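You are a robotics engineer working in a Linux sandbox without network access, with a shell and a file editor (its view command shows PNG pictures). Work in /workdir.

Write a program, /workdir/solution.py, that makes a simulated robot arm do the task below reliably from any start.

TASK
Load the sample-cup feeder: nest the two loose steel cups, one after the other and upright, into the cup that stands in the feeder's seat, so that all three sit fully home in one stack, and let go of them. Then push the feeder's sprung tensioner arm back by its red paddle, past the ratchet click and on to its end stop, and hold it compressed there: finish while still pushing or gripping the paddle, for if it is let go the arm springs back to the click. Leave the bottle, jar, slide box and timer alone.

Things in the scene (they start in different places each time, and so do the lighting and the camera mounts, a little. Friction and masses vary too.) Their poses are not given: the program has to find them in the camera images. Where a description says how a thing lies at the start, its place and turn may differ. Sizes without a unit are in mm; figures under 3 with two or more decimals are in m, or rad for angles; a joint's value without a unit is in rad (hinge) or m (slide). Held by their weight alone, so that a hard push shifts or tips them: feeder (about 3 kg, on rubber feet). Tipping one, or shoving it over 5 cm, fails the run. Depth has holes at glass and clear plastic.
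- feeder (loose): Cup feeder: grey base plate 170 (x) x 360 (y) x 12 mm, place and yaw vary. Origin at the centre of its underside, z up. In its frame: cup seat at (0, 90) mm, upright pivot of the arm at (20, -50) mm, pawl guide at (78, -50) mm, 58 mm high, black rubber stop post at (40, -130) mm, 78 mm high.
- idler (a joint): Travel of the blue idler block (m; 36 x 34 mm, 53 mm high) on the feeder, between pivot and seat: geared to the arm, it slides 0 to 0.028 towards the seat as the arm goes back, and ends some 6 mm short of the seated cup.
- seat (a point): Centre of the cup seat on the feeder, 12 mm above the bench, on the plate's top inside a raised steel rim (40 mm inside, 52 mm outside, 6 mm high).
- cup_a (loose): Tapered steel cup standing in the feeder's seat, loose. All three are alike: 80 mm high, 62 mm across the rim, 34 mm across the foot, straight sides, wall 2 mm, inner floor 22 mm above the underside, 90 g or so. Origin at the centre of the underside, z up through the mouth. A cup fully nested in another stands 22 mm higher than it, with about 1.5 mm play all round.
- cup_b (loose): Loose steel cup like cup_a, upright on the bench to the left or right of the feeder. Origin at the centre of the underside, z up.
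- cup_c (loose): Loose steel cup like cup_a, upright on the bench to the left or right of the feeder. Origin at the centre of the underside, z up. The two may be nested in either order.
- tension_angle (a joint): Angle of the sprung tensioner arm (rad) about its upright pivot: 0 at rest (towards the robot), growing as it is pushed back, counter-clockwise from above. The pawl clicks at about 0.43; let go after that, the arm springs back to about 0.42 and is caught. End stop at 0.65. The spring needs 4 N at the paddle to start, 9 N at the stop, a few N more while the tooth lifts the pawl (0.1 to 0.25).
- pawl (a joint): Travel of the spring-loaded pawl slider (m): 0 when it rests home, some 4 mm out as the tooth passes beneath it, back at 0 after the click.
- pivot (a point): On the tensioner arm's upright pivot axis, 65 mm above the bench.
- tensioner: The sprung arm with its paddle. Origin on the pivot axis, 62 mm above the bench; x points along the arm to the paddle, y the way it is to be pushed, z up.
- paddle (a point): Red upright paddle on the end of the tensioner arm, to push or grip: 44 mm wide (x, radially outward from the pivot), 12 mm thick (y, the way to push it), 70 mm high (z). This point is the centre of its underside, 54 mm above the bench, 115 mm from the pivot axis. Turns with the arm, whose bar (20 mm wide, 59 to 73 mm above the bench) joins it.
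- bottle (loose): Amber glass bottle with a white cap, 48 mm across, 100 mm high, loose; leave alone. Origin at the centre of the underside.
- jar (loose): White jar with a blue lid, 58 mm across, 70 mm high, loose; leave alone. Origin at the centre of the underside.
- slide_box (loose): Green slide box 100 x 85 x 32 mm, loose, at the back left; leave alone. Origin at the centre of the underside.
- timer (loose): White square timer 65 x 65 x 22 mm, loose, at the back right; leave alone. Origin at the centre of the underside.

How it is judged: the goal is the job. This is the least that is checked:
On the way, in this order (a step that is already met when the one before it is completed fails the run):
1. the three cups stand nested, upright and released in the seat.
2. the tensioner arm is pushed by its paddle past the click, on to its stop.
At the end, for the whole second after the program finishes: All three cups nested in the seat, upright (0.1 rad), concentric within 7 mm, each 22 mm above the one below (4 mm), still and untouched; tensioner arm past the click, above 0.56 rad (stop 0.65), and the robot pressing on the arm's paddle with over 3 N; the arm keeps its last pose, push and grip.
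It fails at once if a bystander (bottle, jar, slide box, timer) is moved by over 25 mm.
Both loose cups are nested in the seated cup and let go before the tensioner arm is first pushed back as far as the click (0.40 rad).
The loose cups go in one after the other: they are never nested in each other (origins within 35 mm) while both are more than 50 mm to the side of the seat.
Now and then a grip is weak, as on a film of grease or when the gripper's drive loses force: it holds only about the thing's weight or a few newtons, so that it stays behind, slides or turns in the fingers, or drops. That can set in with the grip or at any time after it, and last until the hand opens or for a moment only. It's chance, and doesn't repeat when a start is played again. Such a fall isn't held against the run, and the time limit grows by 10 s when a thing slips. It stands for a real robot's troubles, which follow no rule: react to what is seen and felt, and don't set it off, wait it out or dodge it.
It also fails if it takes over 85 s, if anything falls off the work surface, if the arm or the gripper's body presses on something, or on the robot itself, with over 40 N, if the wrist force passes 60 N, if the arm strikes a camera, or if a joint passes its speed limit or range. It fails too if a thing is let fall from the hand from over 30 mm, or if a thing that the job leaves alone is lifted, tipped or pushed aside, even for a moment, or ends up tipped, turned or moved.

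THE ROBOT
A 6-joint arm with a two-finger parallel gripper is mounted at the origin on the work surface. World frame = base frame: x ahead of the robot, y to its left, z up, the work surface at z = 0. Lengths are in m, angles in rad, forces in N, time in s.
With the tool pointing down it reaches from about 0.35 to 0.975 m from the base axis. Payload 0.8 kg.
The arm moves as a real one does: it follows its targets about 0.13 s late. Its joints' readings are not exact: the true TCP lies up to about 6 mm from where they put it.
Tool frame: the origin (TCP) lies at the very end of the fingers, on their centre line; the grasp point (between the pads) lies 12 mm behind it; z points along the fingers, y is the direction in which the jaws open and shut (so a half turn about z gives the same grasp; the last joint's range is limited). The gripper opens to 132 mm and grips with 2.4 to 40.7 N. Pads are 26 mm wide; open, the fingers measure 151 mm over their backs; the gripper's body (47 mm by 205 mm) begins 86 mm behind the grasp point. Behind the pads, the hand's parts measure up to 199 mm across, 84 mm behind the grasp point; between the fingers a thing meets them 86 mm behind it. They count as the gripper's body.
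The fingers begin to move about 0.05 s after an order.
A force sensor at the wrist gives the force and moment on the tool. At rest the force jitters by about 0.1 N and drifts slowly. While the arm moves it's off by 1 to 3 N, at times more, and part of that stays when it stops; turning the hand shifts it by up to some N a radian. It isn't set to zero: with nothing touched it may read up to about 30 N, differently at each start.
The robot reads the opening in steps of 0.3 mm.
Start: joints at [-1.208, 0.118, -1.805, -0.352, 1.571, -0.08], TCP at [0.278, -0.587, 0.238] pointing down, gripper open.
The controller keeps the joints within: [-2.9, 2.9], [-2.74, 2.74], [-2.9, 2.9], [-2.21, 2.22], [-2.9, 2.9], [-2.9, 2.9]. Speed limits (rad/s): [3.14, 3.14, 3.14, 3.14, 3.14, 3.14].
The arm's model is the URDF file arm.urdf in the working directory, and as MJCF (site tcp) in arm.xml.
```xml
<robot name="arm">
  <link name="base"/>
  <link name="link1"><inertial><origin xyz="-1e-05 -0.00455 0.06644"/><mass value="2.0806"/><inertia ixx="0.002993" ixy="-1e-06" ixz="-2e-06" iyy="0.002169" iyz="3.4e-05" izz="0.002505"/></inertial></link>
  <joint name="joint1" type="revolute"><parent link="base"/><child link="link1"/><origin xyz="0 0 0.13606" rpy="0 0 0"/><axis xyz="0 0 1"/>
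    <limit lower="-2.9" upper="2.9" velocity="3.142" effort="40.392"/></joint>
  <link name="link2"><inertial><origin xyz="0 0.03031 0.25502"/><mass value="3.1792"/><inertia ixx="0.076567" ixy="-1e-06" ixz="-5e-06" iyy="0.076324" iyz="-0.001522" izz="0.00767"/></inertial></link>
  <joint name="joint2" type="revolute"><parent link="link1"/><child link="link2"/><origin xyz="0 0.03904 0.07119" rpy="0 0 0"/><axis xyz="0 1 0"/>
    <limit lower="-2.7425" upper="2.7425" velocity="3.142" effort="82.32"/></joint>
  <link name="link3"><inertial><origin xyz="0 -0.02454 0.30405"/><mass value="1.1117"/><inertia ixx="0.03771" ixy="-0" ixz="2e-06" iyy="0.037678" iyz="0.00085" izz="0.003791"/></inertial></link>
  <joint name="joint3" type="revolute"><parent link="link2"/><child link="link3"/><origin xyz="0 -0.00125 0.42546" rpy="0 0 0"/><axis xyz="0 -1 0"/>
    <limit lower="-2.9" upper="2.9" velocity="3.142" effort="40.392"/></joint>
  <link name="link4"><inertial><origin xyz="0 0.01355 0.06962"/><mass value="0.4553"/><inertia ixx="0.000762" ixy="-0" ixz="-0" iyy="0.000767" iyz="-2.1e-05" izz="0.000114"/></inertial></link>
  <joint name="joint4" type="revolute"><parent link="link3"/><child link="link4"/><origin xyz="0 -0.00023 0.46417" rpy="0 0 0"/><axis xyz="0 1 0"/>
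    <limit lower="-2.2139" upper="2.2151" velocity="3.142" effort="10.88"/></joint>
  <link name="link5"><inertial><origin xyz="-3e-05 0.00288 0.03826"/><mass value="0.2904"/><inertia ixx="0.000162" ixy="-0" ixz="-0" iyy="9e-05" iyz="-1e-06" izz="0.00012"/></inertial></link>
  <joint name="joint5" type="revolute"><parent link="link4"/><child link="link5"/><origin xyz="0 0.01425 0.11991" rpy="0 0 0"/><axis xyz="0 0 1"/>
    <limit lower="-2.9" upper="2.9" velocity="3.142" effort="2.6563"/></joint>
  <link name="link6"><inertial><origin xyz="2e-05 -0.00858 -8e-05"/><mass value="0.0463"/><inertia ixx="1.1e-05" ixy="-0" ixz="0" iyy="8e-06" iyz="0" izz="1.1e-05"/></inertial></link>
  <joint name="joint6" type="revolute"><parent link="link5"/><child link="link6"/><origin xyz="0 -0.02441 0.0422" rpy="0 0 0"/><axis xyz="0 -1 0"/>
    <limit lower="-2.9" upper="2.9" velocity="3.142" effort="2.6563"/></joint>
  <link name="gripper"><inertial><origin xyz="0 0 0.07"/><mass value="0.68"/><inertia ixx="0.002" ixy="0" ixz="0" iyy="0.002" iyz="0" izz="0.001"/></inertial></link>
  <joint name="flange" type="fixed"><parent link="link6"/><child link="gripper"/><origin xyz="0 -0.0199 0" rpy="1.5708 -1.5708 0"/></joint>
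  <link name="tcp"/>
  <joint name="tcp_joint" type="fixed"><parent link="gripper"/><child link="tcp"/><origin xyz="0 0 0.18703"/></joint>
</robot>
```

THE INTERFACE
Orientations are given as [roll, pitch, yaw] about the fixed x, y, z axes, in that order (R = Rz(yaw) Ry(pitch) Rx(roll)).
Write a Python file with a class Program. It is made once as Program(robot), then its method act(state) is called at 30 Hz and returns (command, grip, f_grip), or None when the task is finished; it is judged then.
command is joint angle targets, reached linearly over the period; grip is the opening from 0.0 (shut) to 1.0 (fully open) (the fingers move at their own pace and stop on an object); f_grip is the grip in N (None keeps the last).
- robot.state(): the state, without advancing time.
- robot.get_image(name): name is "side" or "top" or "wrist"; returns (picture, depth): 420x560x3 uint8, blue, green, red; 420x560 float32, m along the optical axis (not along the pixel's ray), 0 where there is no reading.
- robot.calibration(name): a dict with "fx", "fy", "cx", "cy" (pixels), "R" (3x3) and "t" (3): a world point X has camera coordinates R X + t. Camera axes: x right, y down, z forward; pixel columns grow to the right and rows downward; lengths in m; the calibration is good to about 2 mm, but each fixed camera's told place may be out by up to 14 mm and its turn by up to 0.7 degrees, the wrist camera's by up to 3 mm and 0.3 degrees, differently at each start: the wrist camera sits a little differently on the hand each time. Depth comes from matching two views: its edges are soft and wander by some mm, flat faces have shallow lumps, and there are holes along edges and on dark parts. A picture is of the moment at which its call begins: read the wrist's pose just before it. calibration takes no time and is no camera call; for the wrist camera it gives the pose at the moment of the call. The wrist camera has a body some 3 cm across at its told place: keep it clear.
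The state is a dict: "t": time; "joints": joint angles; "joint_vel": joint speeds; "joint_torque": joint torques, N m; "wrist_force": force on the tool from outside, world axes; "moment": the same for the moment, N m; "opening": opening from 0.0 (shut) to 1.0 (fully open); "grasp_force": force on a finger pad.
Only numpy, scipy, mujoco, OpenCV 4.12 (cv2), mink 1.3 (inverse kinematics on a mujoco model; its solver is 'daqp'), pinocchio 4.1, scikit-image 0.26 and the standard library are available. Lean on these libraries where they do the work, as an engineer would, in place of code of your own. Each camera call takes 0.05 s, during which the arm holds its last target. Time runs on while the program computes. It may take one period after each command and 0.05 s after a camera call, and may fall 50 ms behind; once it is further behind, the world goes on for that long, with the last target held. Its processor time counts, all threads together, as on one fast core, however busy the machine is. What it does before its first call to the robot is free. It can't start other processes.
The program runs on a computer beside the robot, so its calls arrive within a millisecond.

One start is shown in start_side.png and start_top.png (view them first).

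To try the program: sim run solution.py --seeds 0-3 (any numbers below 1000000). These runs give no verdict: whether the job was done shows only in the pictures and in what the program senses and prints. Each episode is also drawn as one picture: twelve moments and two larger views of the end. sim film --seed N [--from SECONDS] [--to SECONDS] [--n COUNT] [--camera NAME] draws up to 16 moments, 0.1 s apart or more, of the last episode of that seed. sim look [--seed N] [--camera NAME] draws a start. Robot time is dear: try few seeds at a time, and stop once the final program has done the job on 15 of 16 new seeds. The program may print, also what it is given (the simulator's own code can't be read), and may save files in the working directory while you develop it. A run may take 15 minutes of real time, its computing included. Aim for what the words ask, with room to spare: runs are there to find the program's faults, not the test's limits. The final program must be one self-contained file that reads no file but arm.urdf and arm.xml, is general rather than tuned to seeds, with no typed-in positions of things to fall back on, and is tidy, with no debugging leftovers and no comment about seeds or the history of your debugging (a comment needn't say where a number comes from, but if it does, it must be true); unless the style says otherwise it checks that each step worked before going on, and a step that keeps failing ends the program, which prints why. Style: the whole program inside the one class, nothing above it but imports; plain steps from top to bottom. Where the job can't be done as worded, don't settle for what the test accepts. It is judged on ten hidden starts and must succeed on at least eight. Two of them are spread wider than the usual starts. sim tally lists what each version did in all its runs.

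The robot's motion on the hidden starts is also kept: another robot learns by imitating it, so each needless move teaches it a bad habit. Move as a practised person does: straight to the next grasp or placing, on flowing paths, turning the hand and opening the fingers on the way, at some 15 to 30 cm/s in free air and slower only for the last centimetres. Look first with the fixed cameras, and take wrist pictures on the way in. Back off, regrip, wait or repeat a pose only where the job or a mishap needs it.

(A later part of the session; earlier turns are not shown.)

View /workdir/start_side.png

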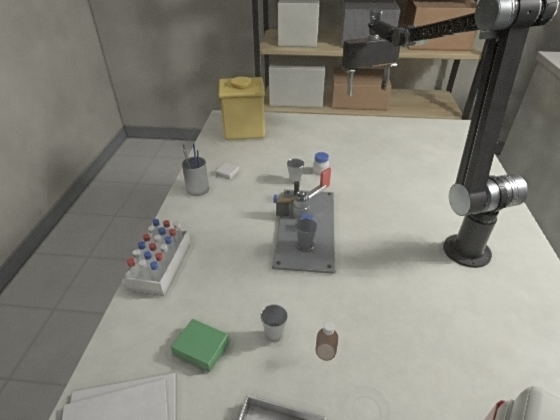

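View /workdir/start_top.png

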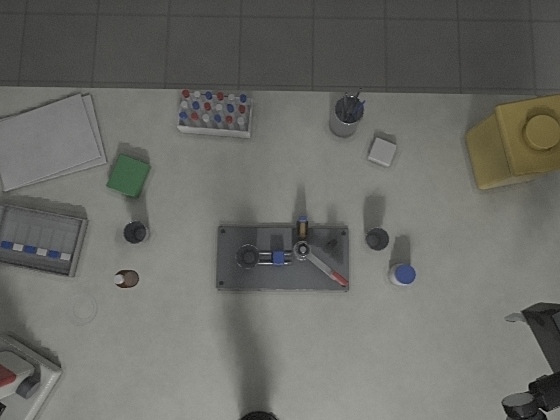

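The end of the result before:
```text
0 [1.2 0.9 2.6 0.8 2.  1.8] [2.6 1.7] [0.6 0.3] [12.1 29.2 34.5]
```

```bash
cd /workdir; sim run dev/drop.py --seeds 37 | grep -v "fit \|picture\|pushed\|paddle T\|home \|printed\|turn"; sim run solution.py --seeds 200-207 > /tmp/o.txt 2>&1; grep -v "drawn\|printed" /tmp/o.txt; python dev/ends.py
```

View /workdir/pics/w.png

```text
seed 37: ran (36.43 s, 0.75 s of it while the program computed)
  peaks (forces smoothed over 0.04 s; joint_speed as a share of its limit): {'wrist_N': 24.1, 'joint_speed': 0.65}
    0.00 tag 457_66 mount [ 0.2 -0.9  1. ]
    2.89 picked True gap 59.5 yaw -1.60 err [1.  0.7 0.8]
    2.89 will drop at 4.33
    The cup slipped out of the fingers.
    4.79 nested False held [ 0.6  1.  64.8] [   0.2   -0.  -100. ] err [  52.5 -219.2  131.8]
    5.97   recount 1
    5.97   search top [ 545.1 -322.2   19.5] [-54.1 -82.7  15.1]
    6.22   recount 1
    6.22   search top [ 545.5 -320.9   18.2] [-51.8 -83.6  18. ]
    11.42 picked True gap 60.9 yaw 1.02 err [ 4.6  8.8 -1.1]
    14.80 nested True held [45.3 -0.5 54.8] [-56.9   0.1 -82.2] err [ 1.3 -0.3  1.2]
    17.45 picked True gap 59.5 yaw 0.40 err [ 1.5 -1.9  1. ]
    17.45 will drop at 19.12
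    The cup slipped out of the fingers.
    19.60 nested False held [-0.8 -2.2 65. ] [   0.2   -0.2 -100. ] err [ 18.1  20.4 110.5]
    22.60   recount 2
    22.60   search top [527.2 121.9  33.7] [ 97.  -24.3   0.7]
    22.85   recount 2
    22.85   search top [528.  123.   34.2] [ 96.8 -25.2   1.2]
    27.77 picked True gap 60.9 yaw -0.22 err [2.6 4.7 1.4]
    30.72 nested True held [-55.8   1.3  49.7] [ 67.9  -2.  -73.4] err [ 0.9 -0.   1. ]
    35.13 held 0.654 11.7 21.2
    Done: three cups nested, tensioner held on its stop.
1 run
seed 200: ran (18.31 s, 0.12 s of it while the program computed)
  peaks (forces smoothed over 0.04 s; joint_speed as a share of its limit): {'wrist_N': 25.48, 'joint_speed': 0.34}
    Done: three cups nested, tensioner held on its stop.
seed 201: ran (20.36 s, 0.11 s of it while the program computed)
  peaks (forces smoothed over 0.04 s; joint_speed as a share of its limit): {'wrist_N': 25.74, 'joint_speed': 0.3}
    Done: three cups nested, tensioner held on its stop.
seed 202: ran (18.11 s, 0.23 s of it while the program computed)
  peaks (forces smoothed over 0.04 s; joint_speed as a share of its limit): {'wrist_N': 24.93, 'joint_speed': 0.29}
    Done: three cups nested, tensioner held on its stop.
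seed 203: ran (18.22 s, 0.11 s of it while the program computed)
  peaks (forces smoothed over 0.04 s; joint_speed as a share of its limit): {'wrist_N': 26.86, 'joint_speed': 0.32}
    Done: three cups nested, tensioner held on its stop.
seed 204: ran (18.2 s, 0.12 s of it while the program computed)
  peaks (forces smoothed over 0.04 s; joint_speed as a share of its limit): {'wrist_N': 25.89, 'joint_speed': 0.38}
    Done: three cups nested, tensioner held on its stop.
seed 205: ran (19.87 s, 0.12 s of it while the program computed)
  peaks (forces smoothed over 0.04 s; joint_speed as a share of its limit): {'wrist_N': 25.63, 'joint_speed': 0.33}
    Done: three cups nested, tensioner held on its stop.
seed 206: ran (19.93 s, 0.12 s of it while the program computed)
  peaks (forces smoothed over 0.04 s; joint_speed as a share of its limit): {'wrist_N': 25.91, 'joint_speed': 0.25}
    Done: three cups nested, tensioner held on its stop.
seed 207: ran (18.98 s, 0.1 s of it while the program computed)
  peaks (forces smoothed over 0.04 s; joint_speed as a share of its limit): {'wrist_N': 24.85, 'joint_speed': 0.33}
    Done: three cups nested, tensioner held on its stop.
8 run
```

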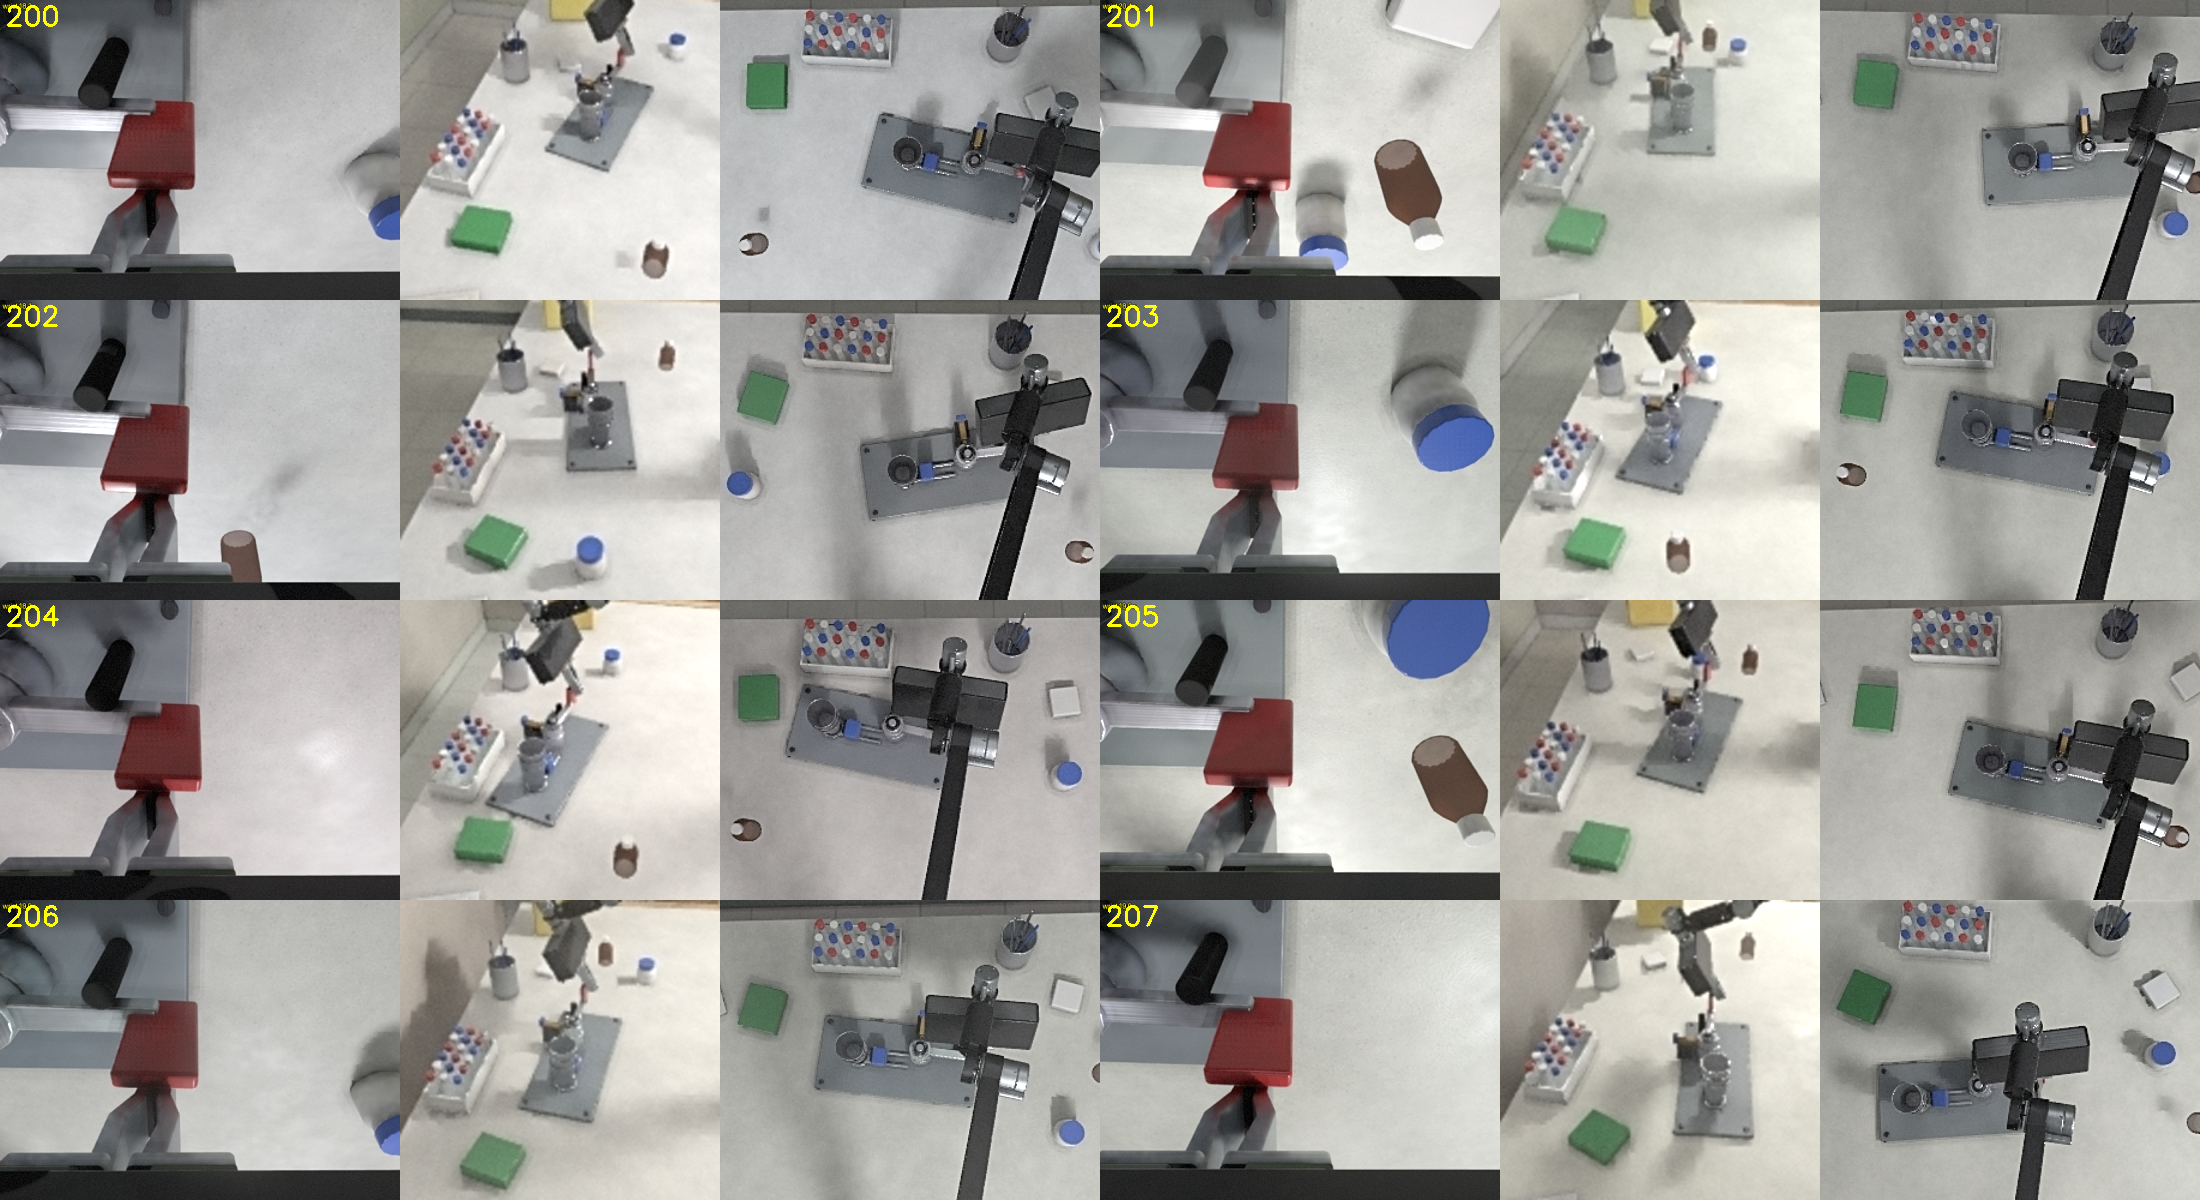

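```bash
cd /workdir; cp /tmp/o.txt /tmp/o1.txt; sim run solution.py --seeds 208-215 > /tmp/o.txt 2>&1; grep -v "drawn\|printed" /tmp/o.txt; python dev/ends.py; python - <<'E'
import cv2,numpy as np,re
t=open('/tmp/o1.txt').read()+open('/tmp/o.txt').read(); ims=[]
for s,f in re.findall(r'seed (\d+) drawn, picture: (\S+)',t):
    a=cv2.imread(f); A=a[:225,:300]; B=a[450:675,900:1200]
    g=lambda x:cv2.cvtColor(x,cv2.COLOR_BGR2GRAY)
    o=cv2.resize(np.dstack([g(B),g(B),g(A)])[55:225,60:240],None,fx=2.6,fy=2.4,interpolation=cv2.INTER_CUBIC); cv2.putText(o,s,(5,25),0,.9,(0,255,255),2); ims.append(o)
cv2.imwrite('pics/diff.png',np.vstack([np.hstack(ims[i:i+4]) for i in range(0,16,4)]))
E
sim tally solution.py | tail -30
```

View /workdir/pics/w.png

View /workdir/pics/diff.png

```text
seed 208: ran (17.37 s, 0.12 s of it while the program computed)
  peaks (forces smoothed over 0.04 s; joint_speed as a share of its limit): {'wrist_N': 24.89, 'joint_speed': 0.29}
    Done: three cups nested, tensioner held on its stop.
seed 209: ran (18.6 s, 0.15 s of it while the program computed)
  peaks (forces smoothed over 0.04 s; joint_speed as a share of its limit): {'wrist_N': 26.24, 'joint_speed': 0.35}
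    Done: three cups nested, tensioner held on its stop.
seed 210: ran (18.23 s, 0.18 s of it while the program computed)
  peaks (forces smoothed over 0.04 s; joint_speed as a share of its limit): {'wrist_N': 24.89, 'joint_speed': 0.32}
    Done: three cups nested, tensioner held on its stop.
seed 211: ran (18.37 s, 0.09 s of it while the program computed)
  peaks (forces smoothed over 0.04 s; joint_speed as a share of its limit): {'wrist_N': 25.96, 'joint_speed': 0.37}
    Done: three cups nested, tensioner held on its stop.
seed 212: ran (18.24 s, 0.12 s of it while the program computed)
  peaks (forces smoothed over 0.04 s; joint_speed as a share of its limit): {'wrist_N': 24.76, 'joint_speed': 0.24}
    Done: three cups nested, tensioner held on its stop.
seed 213: ran (19.04 s, 0.19 s of it while the program computed)
  peaks (forces smoothed over 0.04 s; joint_speed as a share of its limit): {'wrist_N': 25.44, 'joint_speed': 0.33}
    Done: three cups nested, tensioner held on its stop.
seed 214: ran (18.22 s, 0.17 s of it while the program computed)
  peaks (forces smoothed over 0.04 s; joint_speed as a share of its limit): {'wrist_N': 25.14, 'joint_speed': 0.29}
    Done: three cups nested, tensioner held on its stop.
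seed 215: ran (18.49 s, 0.14 s of it while the program computed)
  peaks (forces smoothed over 0.04 s; joint_speed as a share of its limit): {'wrist_N': 24.91, 'joint_speed': 0.3}
    Done: three cups nested, tensioner held on its stop.
8 run
versions 1-4: 21 runs
version 5, dev/drop.py: 4 runs, on seeds 4-7; peak wrist force 6 N, highest fall 114 mm, largest shift of a thing to be left alone 8 mm
version 6, dev/drop.py: 8 runs, on seeds 5,8-11; peak wrist force 24 N, highest fall 130 mm, largest shift of a thing to be left alone 11 mm
version 7, dev/wrap.py: 8 runs, on seeds 20-27; peak wrist force 19 N, highest fall 31 mm, largest shift of a thing to be left alone 0 mm
version 8, dev/push1.py: 1 runs, on seeds 27; peak wrist force 14 N, highest fall 0 mm, largest shift of a thing to be left alone 0 mm
version 9, dev/push1.py: 1 runs, on seeds 27; peak wrist force 13 N, highest fall 0 mm, largest shift of a thing to be left alone 0 mm
version 10, dev/push1.py: 1 runs, on seeds 27; peak wrist force 28 N, highest fall 0 mm, largest shift of a thing to be left alone 0 mm
version 11, dev/wrap.py: 4 runs, on seeds 21,23,26-27; peak wrist force 26 N, highest fall 0 mm, largest shift of a thing to be left alone 0 mm
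version 12, dev/late.py: 3 runs, on seeds 30-32; peak wrist force 26 N, highest fall 31 mm, largest shift of a thing to be left alone 0 mm
version 13, solution.py: 8 runs, on seeds 100-107; peak wrist force 26 N, highest fall 0 mm, largest shift of a thing to be left alone 0 mm
version 14, dev/catch.py: 1 runs, on seeds 33; peak wrist force 26 N, highest fall 0 mm, largest shift of a thing to be left alone 0 mm
version 15, dev/drop.py: 5 runs, on seeds 34-37; peak wrist force 26 N, highest fall 127 mm, largest shift of a thing to be left alone 30 mm
version 16, solution.py as it stands: 16 runs, on seeds 200-215; peak wrist force 27 N, highest fall 0 mm, largest shift of a thing to be left alone 0 mm
```

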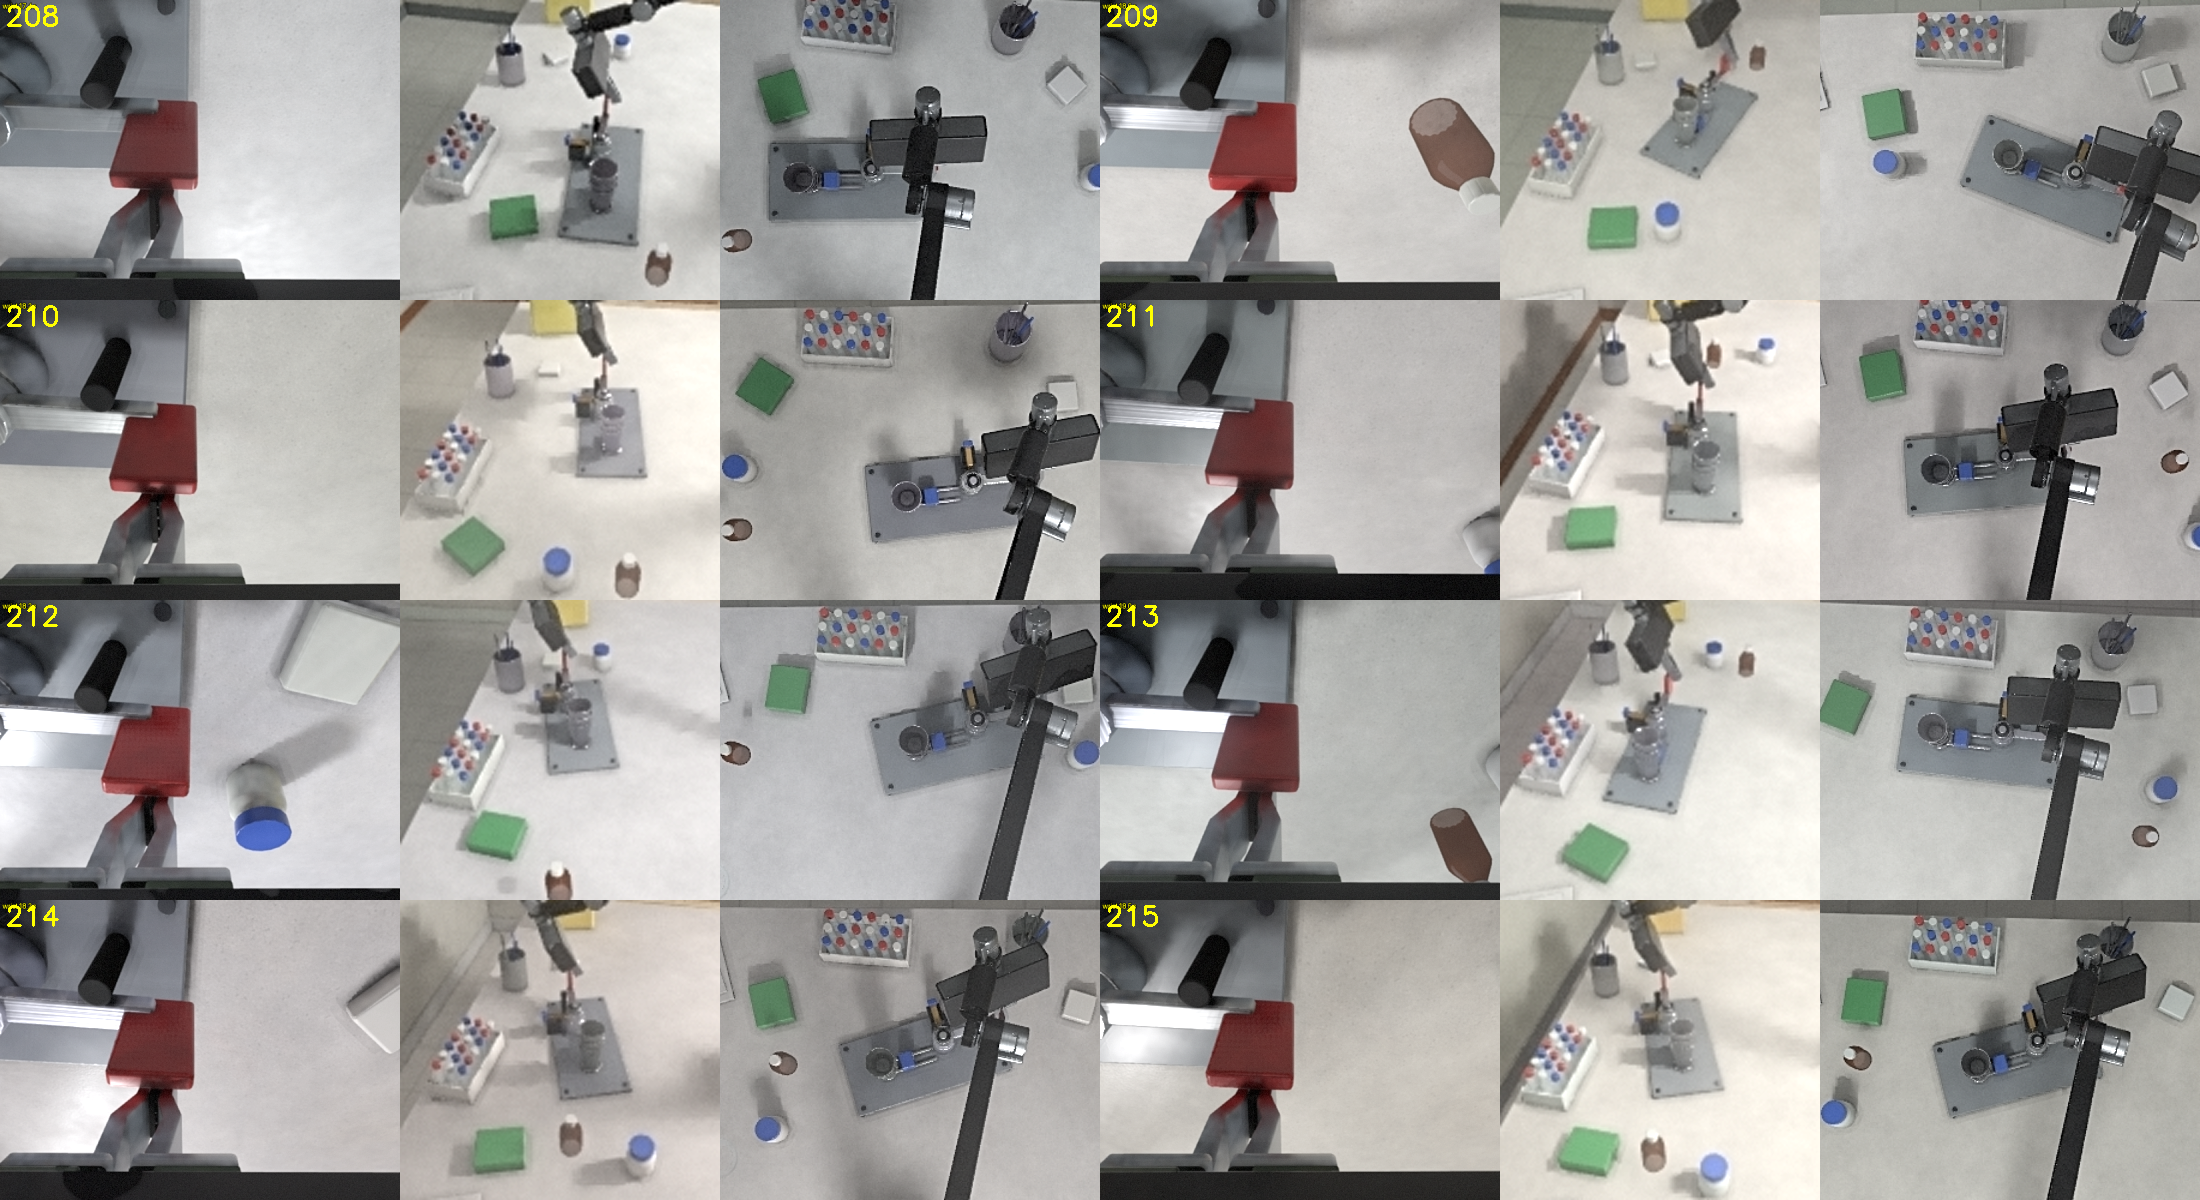

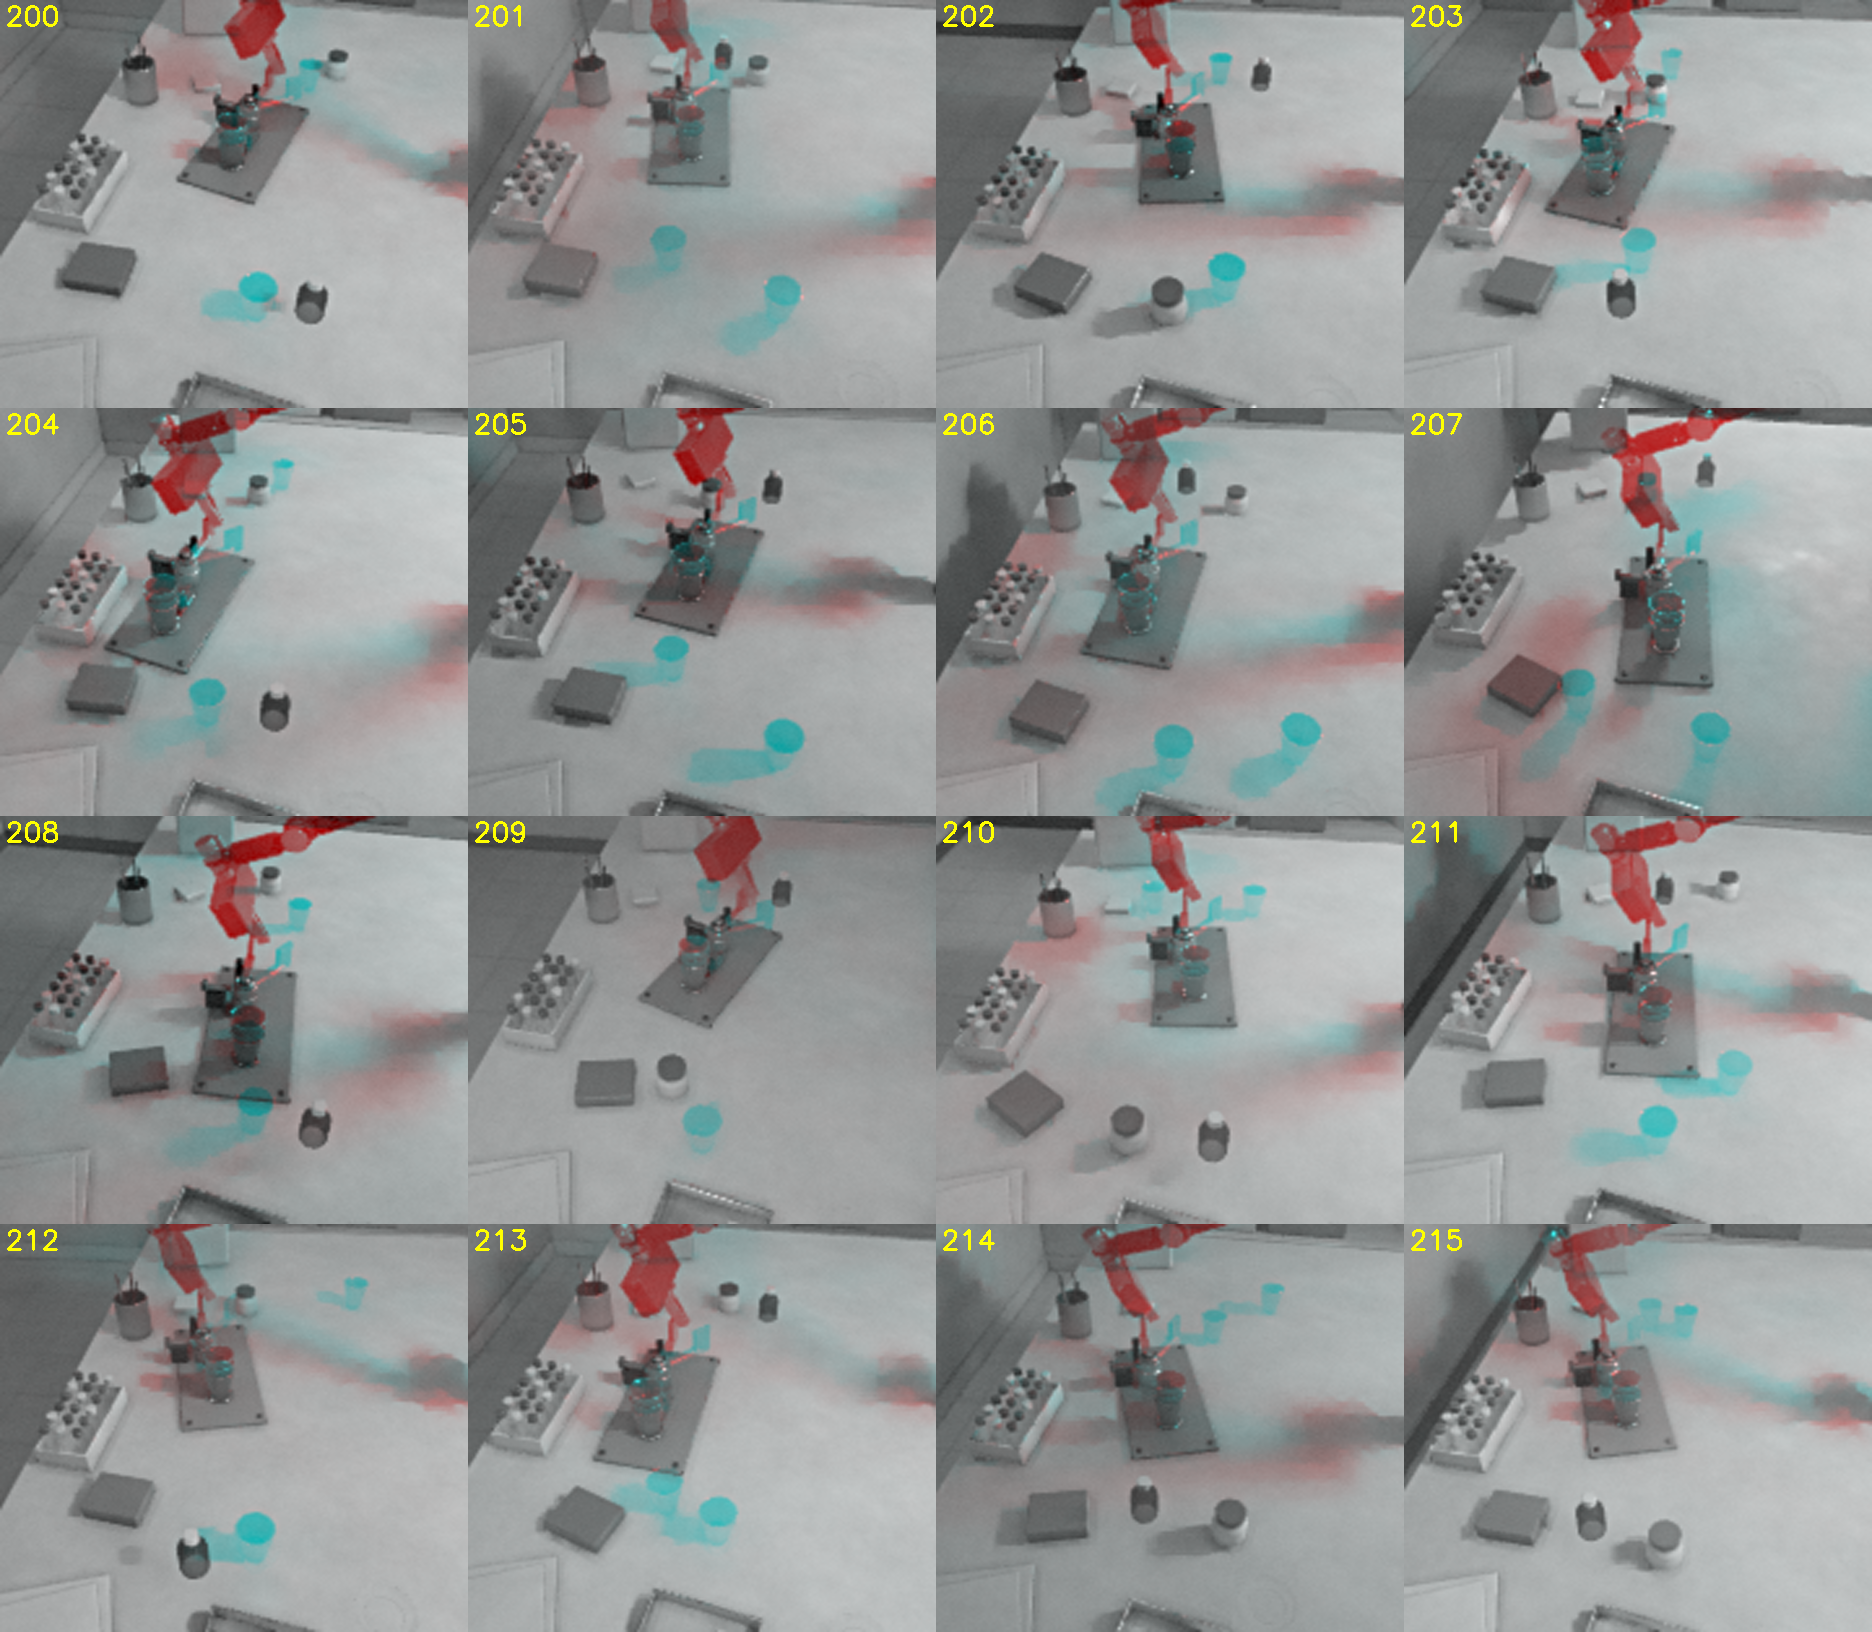

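```bash
cd /workdir; python - <<'E'
import cv2,numpy as np,glob
ims=[]
for f in sorted(glob.glob('pics/film_*_3[4-7].png')):
    a=cv2.imread(f); A=a[:225,:300]; B=a[450:675,900:1200]
    g=lambda x:cv2.cvtColor(x,cv2.COLOR_BGR2GRAY)
    o=cv2.resize(np.dstack([g(B),g(B),g(A)])[55:225,60:240],None,fx=2.4,fy=2.6,interpolation=cv2.INTER_CUBIC); cv2.putText(o,f[10:-4],(5,25),0,.9,(0,255,255),2); ims.append(o)
cv2.imwrite('pics/diff.png',np.hstack(ims))
E
```

View /workdir/pics/diff.png

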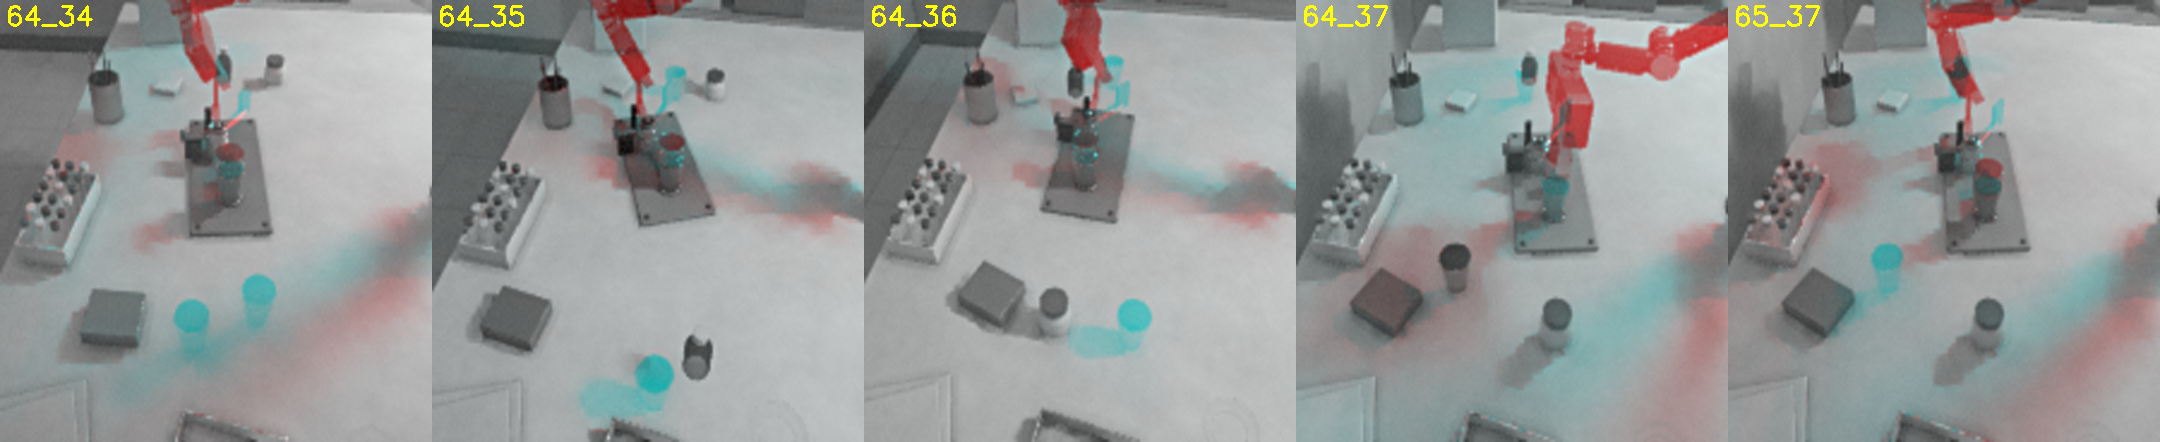

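```bash
cd /workdir; cp $(sim film --seed 37 --from 4 --to 12 --n 16 --camera side | sed 's/.*picture: //') pics/a.png; cp $(sim film --seed 37 --from 4 --to 13 --n 8 --camera top | sed 's/.*picture: //') pics/b.png; python dev/a2.py 457_66 7.8 11.5 4
```

View /workdir/pics/a.png

View /workdir/pics/b.png

```text
7.85 pick cmd [ -4.2  55.3 151.2] act [ -8.7  97.1 153.4] v21 F [-0.5  0.6 -1.8] 87.9 0.0
8.03 pick cmd [ -2.6  28.5 140.2] act [ -6.2  58.  145.3] v22 F [ 3.9 -1.9 -1.2] 87.9 0.0
8.17 pick cmd [ -0.9   9.3 121.9] act [ -7.6  35.1 136.6] v14 F [ 0.6  1.2 -0.2] 87.9 0.0
8.35 pick cmd [ 0.7  1.6 99.7] act [ -4.1  13.  113.8] v18 F [ 1.1 -1.1 -1.9] 87.9 0.0
8.48 pick cmd [ 0.4  0.4 71. ] act [-2.5  6.3 99.2] v13 F [-0.3 -1.9  0.5] 87.9 0.0
8.62 pick cmd [ 0.1  0.1 39.1] act [ 4.8  4.8 80.2] v19 F [-0.6  4.3  4.7] 87.9 2.0
8.75 pick cmd [ 0.   0.  17.4] act [ 3.   2.3 48.7] v30 F [2.5 0.6 1.2] 87.9 0.0
8.88 pick cmd [0.  0.  5.4] act [-0.4  2.7 21.3] v14 F [-0.2 -1.1 -0.8] 87.9 0.0
9.02 pick cmd [0.  0.  0.3] act [1.5 2.7 9.1] v10 F [ 0.5 -0.8  0.6] 87.9 0.0
9.15 pick cmd [ 0.  0. -0.] act [0.6 1.7 1.7] v3 F [ 0.3 -0.3 -0.6] 87.9 0.0
9.28 pick cmd [ 0.  0. -0.] act [0.4 0.1 0.7] v1 F [ 0.6 -0.2 -0.6] 72.3 0.0
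9.42 turn cmd [   0.     0.  -192.3] act [   0.1   -0.3 -194.2] v0 F [ 0.5  0.2 -0.9] 60.9 20.0
9.55 turn cmd [   0.     0.  -179.9] act [  -0.2   -0.4 -194.1] v1 F [ 0.4 -0.3 -1. ] 60.9 20.0
9.68 turn cmd [   0.    0. -155.] act [  -4.     2.6 -189.3] v9 F [ 0.3  0.5 -2.7] 60.9 20.0
9.82 turn cmd [   0.    0. -120.] act [  -5.3    4.3 -167.6] v19 F [-0.3 -0.9 -3.2] 60.9 20.0
9.95 turn cmd [  0.    0.  -82.9] act [  -5.7    4.7 -135.8] v27 F [ 0.8  0.3 -2.6] 60.9 20.0
10.08 turn cmd [  0.    0.  -51.1] act [ -4.3   3.5 -98.1] v28 F [ 1.2  0.9 -1.3] 60.9 20.0
10.22 turn cmd [ -0.   0. -29.] act [ -3.8   2.9 -65.2] v22 F [ 0.7  0.7 -1.8] 60.9 20.0
10.35 turn cmd [  0.   -0.  -13.2] act [ -6.   -0.2 -41.5] v17 F [-0.1 -0.4 -2.1] 60.9 20.0
10.48 turn cmd [ 0.   0.  -3.4] act [ -7.9  -3.2 -23.5] v14 F [ 1.8  1.2 -3.1] 60.9 20.0
10.62 turn cmd [ 0.   0.  -0.1] act [-3.7 -6.8 -5.1] v11 F [ 0.7 -0.6 -0.9] 60.9 20.0
10.75 turn cmd [0. 0. 0.] act [-3.2 -4.3 -1.4] v2 F [-0.1  0.5 -2. ] 60.9 20.0
10.88 turn cmd [0. 0. 0.] act [-2.1 -2.9 -1. ] v2 F [ 0.5 -0.2 -1.4] 60.9 20.0
11.02 turn cmd [0. 0. 0.] act [-0.2  1.1 -2.1] v7 F [ 0.6  0.3 -3. ] 60.9 20.0
11.15 turn cmd [0. 0. 0.] act [4.3 6.2 1.5] v8 F [1.2 0.1 0.7] 60.9 20.0
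11.28 turn cmd [0. 0. 0.] act [ 3.7  8.3 -1.3] v3 F [ 0.4  0.9 -1.7] 60.9 20.0
11.42 nest cmd [  62.  -451.3  113.1] act [  66.6 -442.5  111.5] v1 F [ 0.5 -0.  -1.4] 60.9 20.0
```

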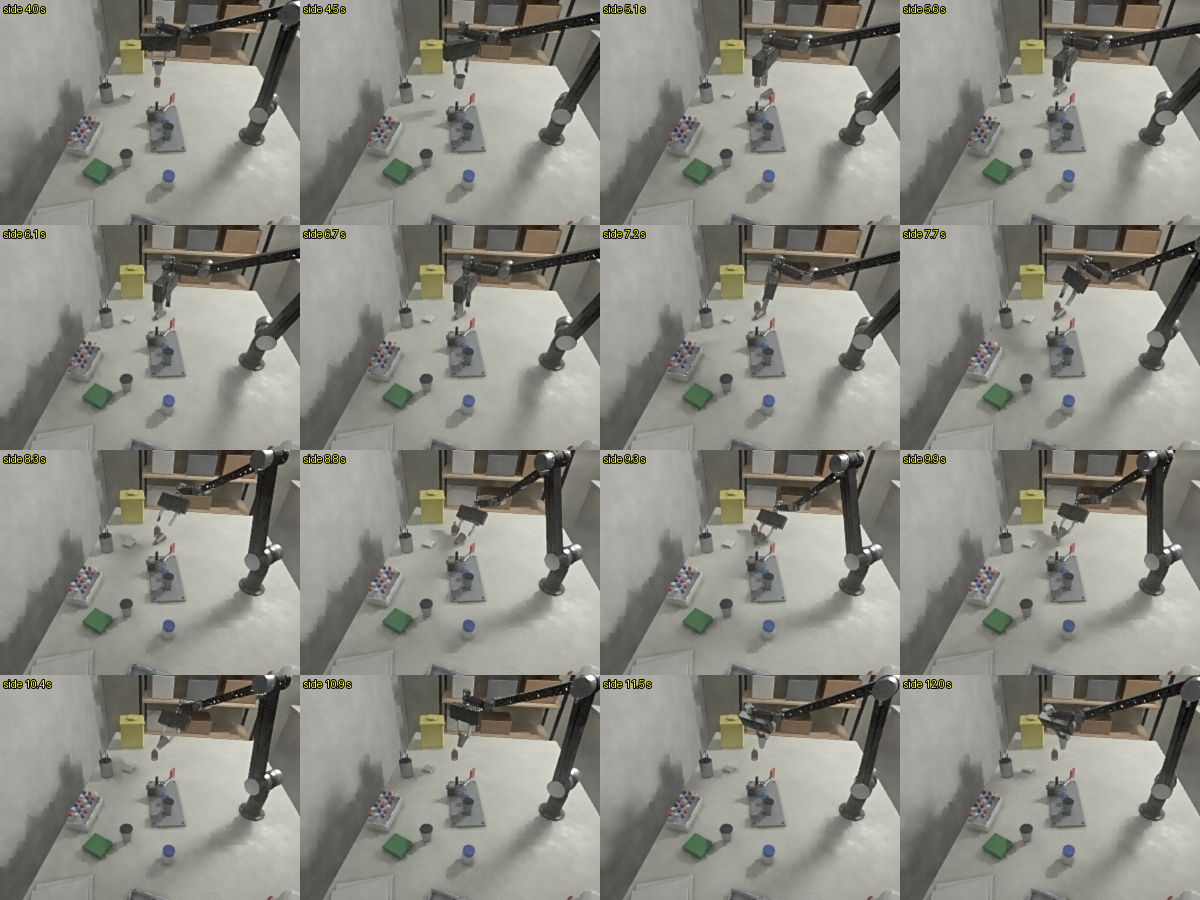

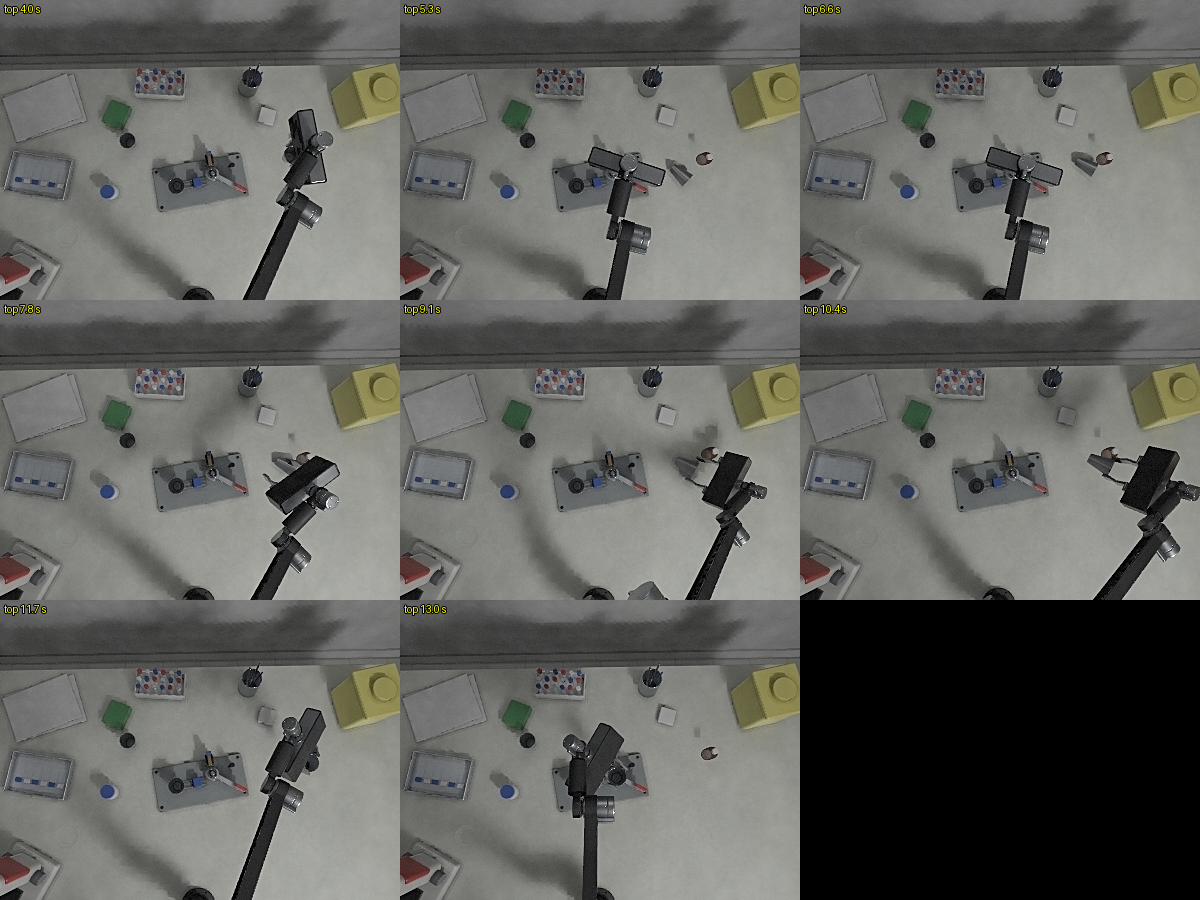

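```bash
cd /workdir && sim tally | tail -40; wc -l solution.py; grep -nE "^(import|from|class|[A-Za-z_#])" solution.py; grep -nE "open\(|imwrite|np\.save|seed|debug" solution.py
```

```text
versions 1-4: 21 runs
version 5, dev/drop.py: 4 runs, on seeds 4-7; peak wrist force 6 N, highest fall 114 mm, largest shift of a thing to be left alone 8 mm
version 6, dev/drop.py: 8 runs, on seeds 5,8-11; peak wrist force 24 N, highest fall 130 mm, largest shift of a thing to be left alone 11 mm
version 7, dev/wrap.py: 8 runs, on seeds 20-27; peak wrist force 19 N, highest fall 31 mm, largest shift of a thing to be left alone 0 mm
version 8, dev/push1.py: 1 runs, on seeds 27; peak wrist force 14 N, highest fall 0 mm, largest shift of a thing to be left alone 0 mm
version 9, dev/push1.py: 1 runs, on seeds 27; peak wrist force 13 N, highest fall 0 mm, largest shift of a thing to be left alone 0 mm
version 10, dev/push1.py: 1 runs, on seeds 27; peak wrist force 28 N, highest fall 0 mm, largest shift of a thing to be left alone 0 mm
version 11, dev/wrap.py: 4 runs, on seeds 21,23,26-27; peak wrist force 26 N, highest fall 0 mm, largest shift of a thing to be left alone 0 mm
version 12, dev/late.py: 3 runs, on seeds 30-32; peak wrist force 26 N, highest fall 31 mm, largest shift of a thing to be left alone 0 mm
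version 13, solution.py: 8 runs, on seeds 100-107; peak wrist force 26 N, highest fall 0 mm, largest shift of a thing to be left alone 0 mm
version 14, dev/catch.py: 1 runs, on seeds 33; peak wrist force 26 N, highest fall 0 mm, largest shift of a thing to be left alone 0 mm
version 15, dev/drop.py: 5 runs, on seeds 34-37; peak wrist force 26 N, highest fall 127 mm, largest shift of a thing to be left alone 30 mm
version 16, solution.py as it stands: 16 runs, on seeds 200-215; peak wrist force 27 N, highest fall 0 mm, largest shift of a thing to be left alone 0 mm
823 solution.py
1:from collections import deque
3:import cv2
4:import mink
5:import mujoco
6:import numpy as np
7:from scipy import ndimage
8:from scipy.optimize import least_squares
9:from scipy.spatial.distance import cdist
10:from scipy.spatial.transform import Rotation
13:class Program:
```

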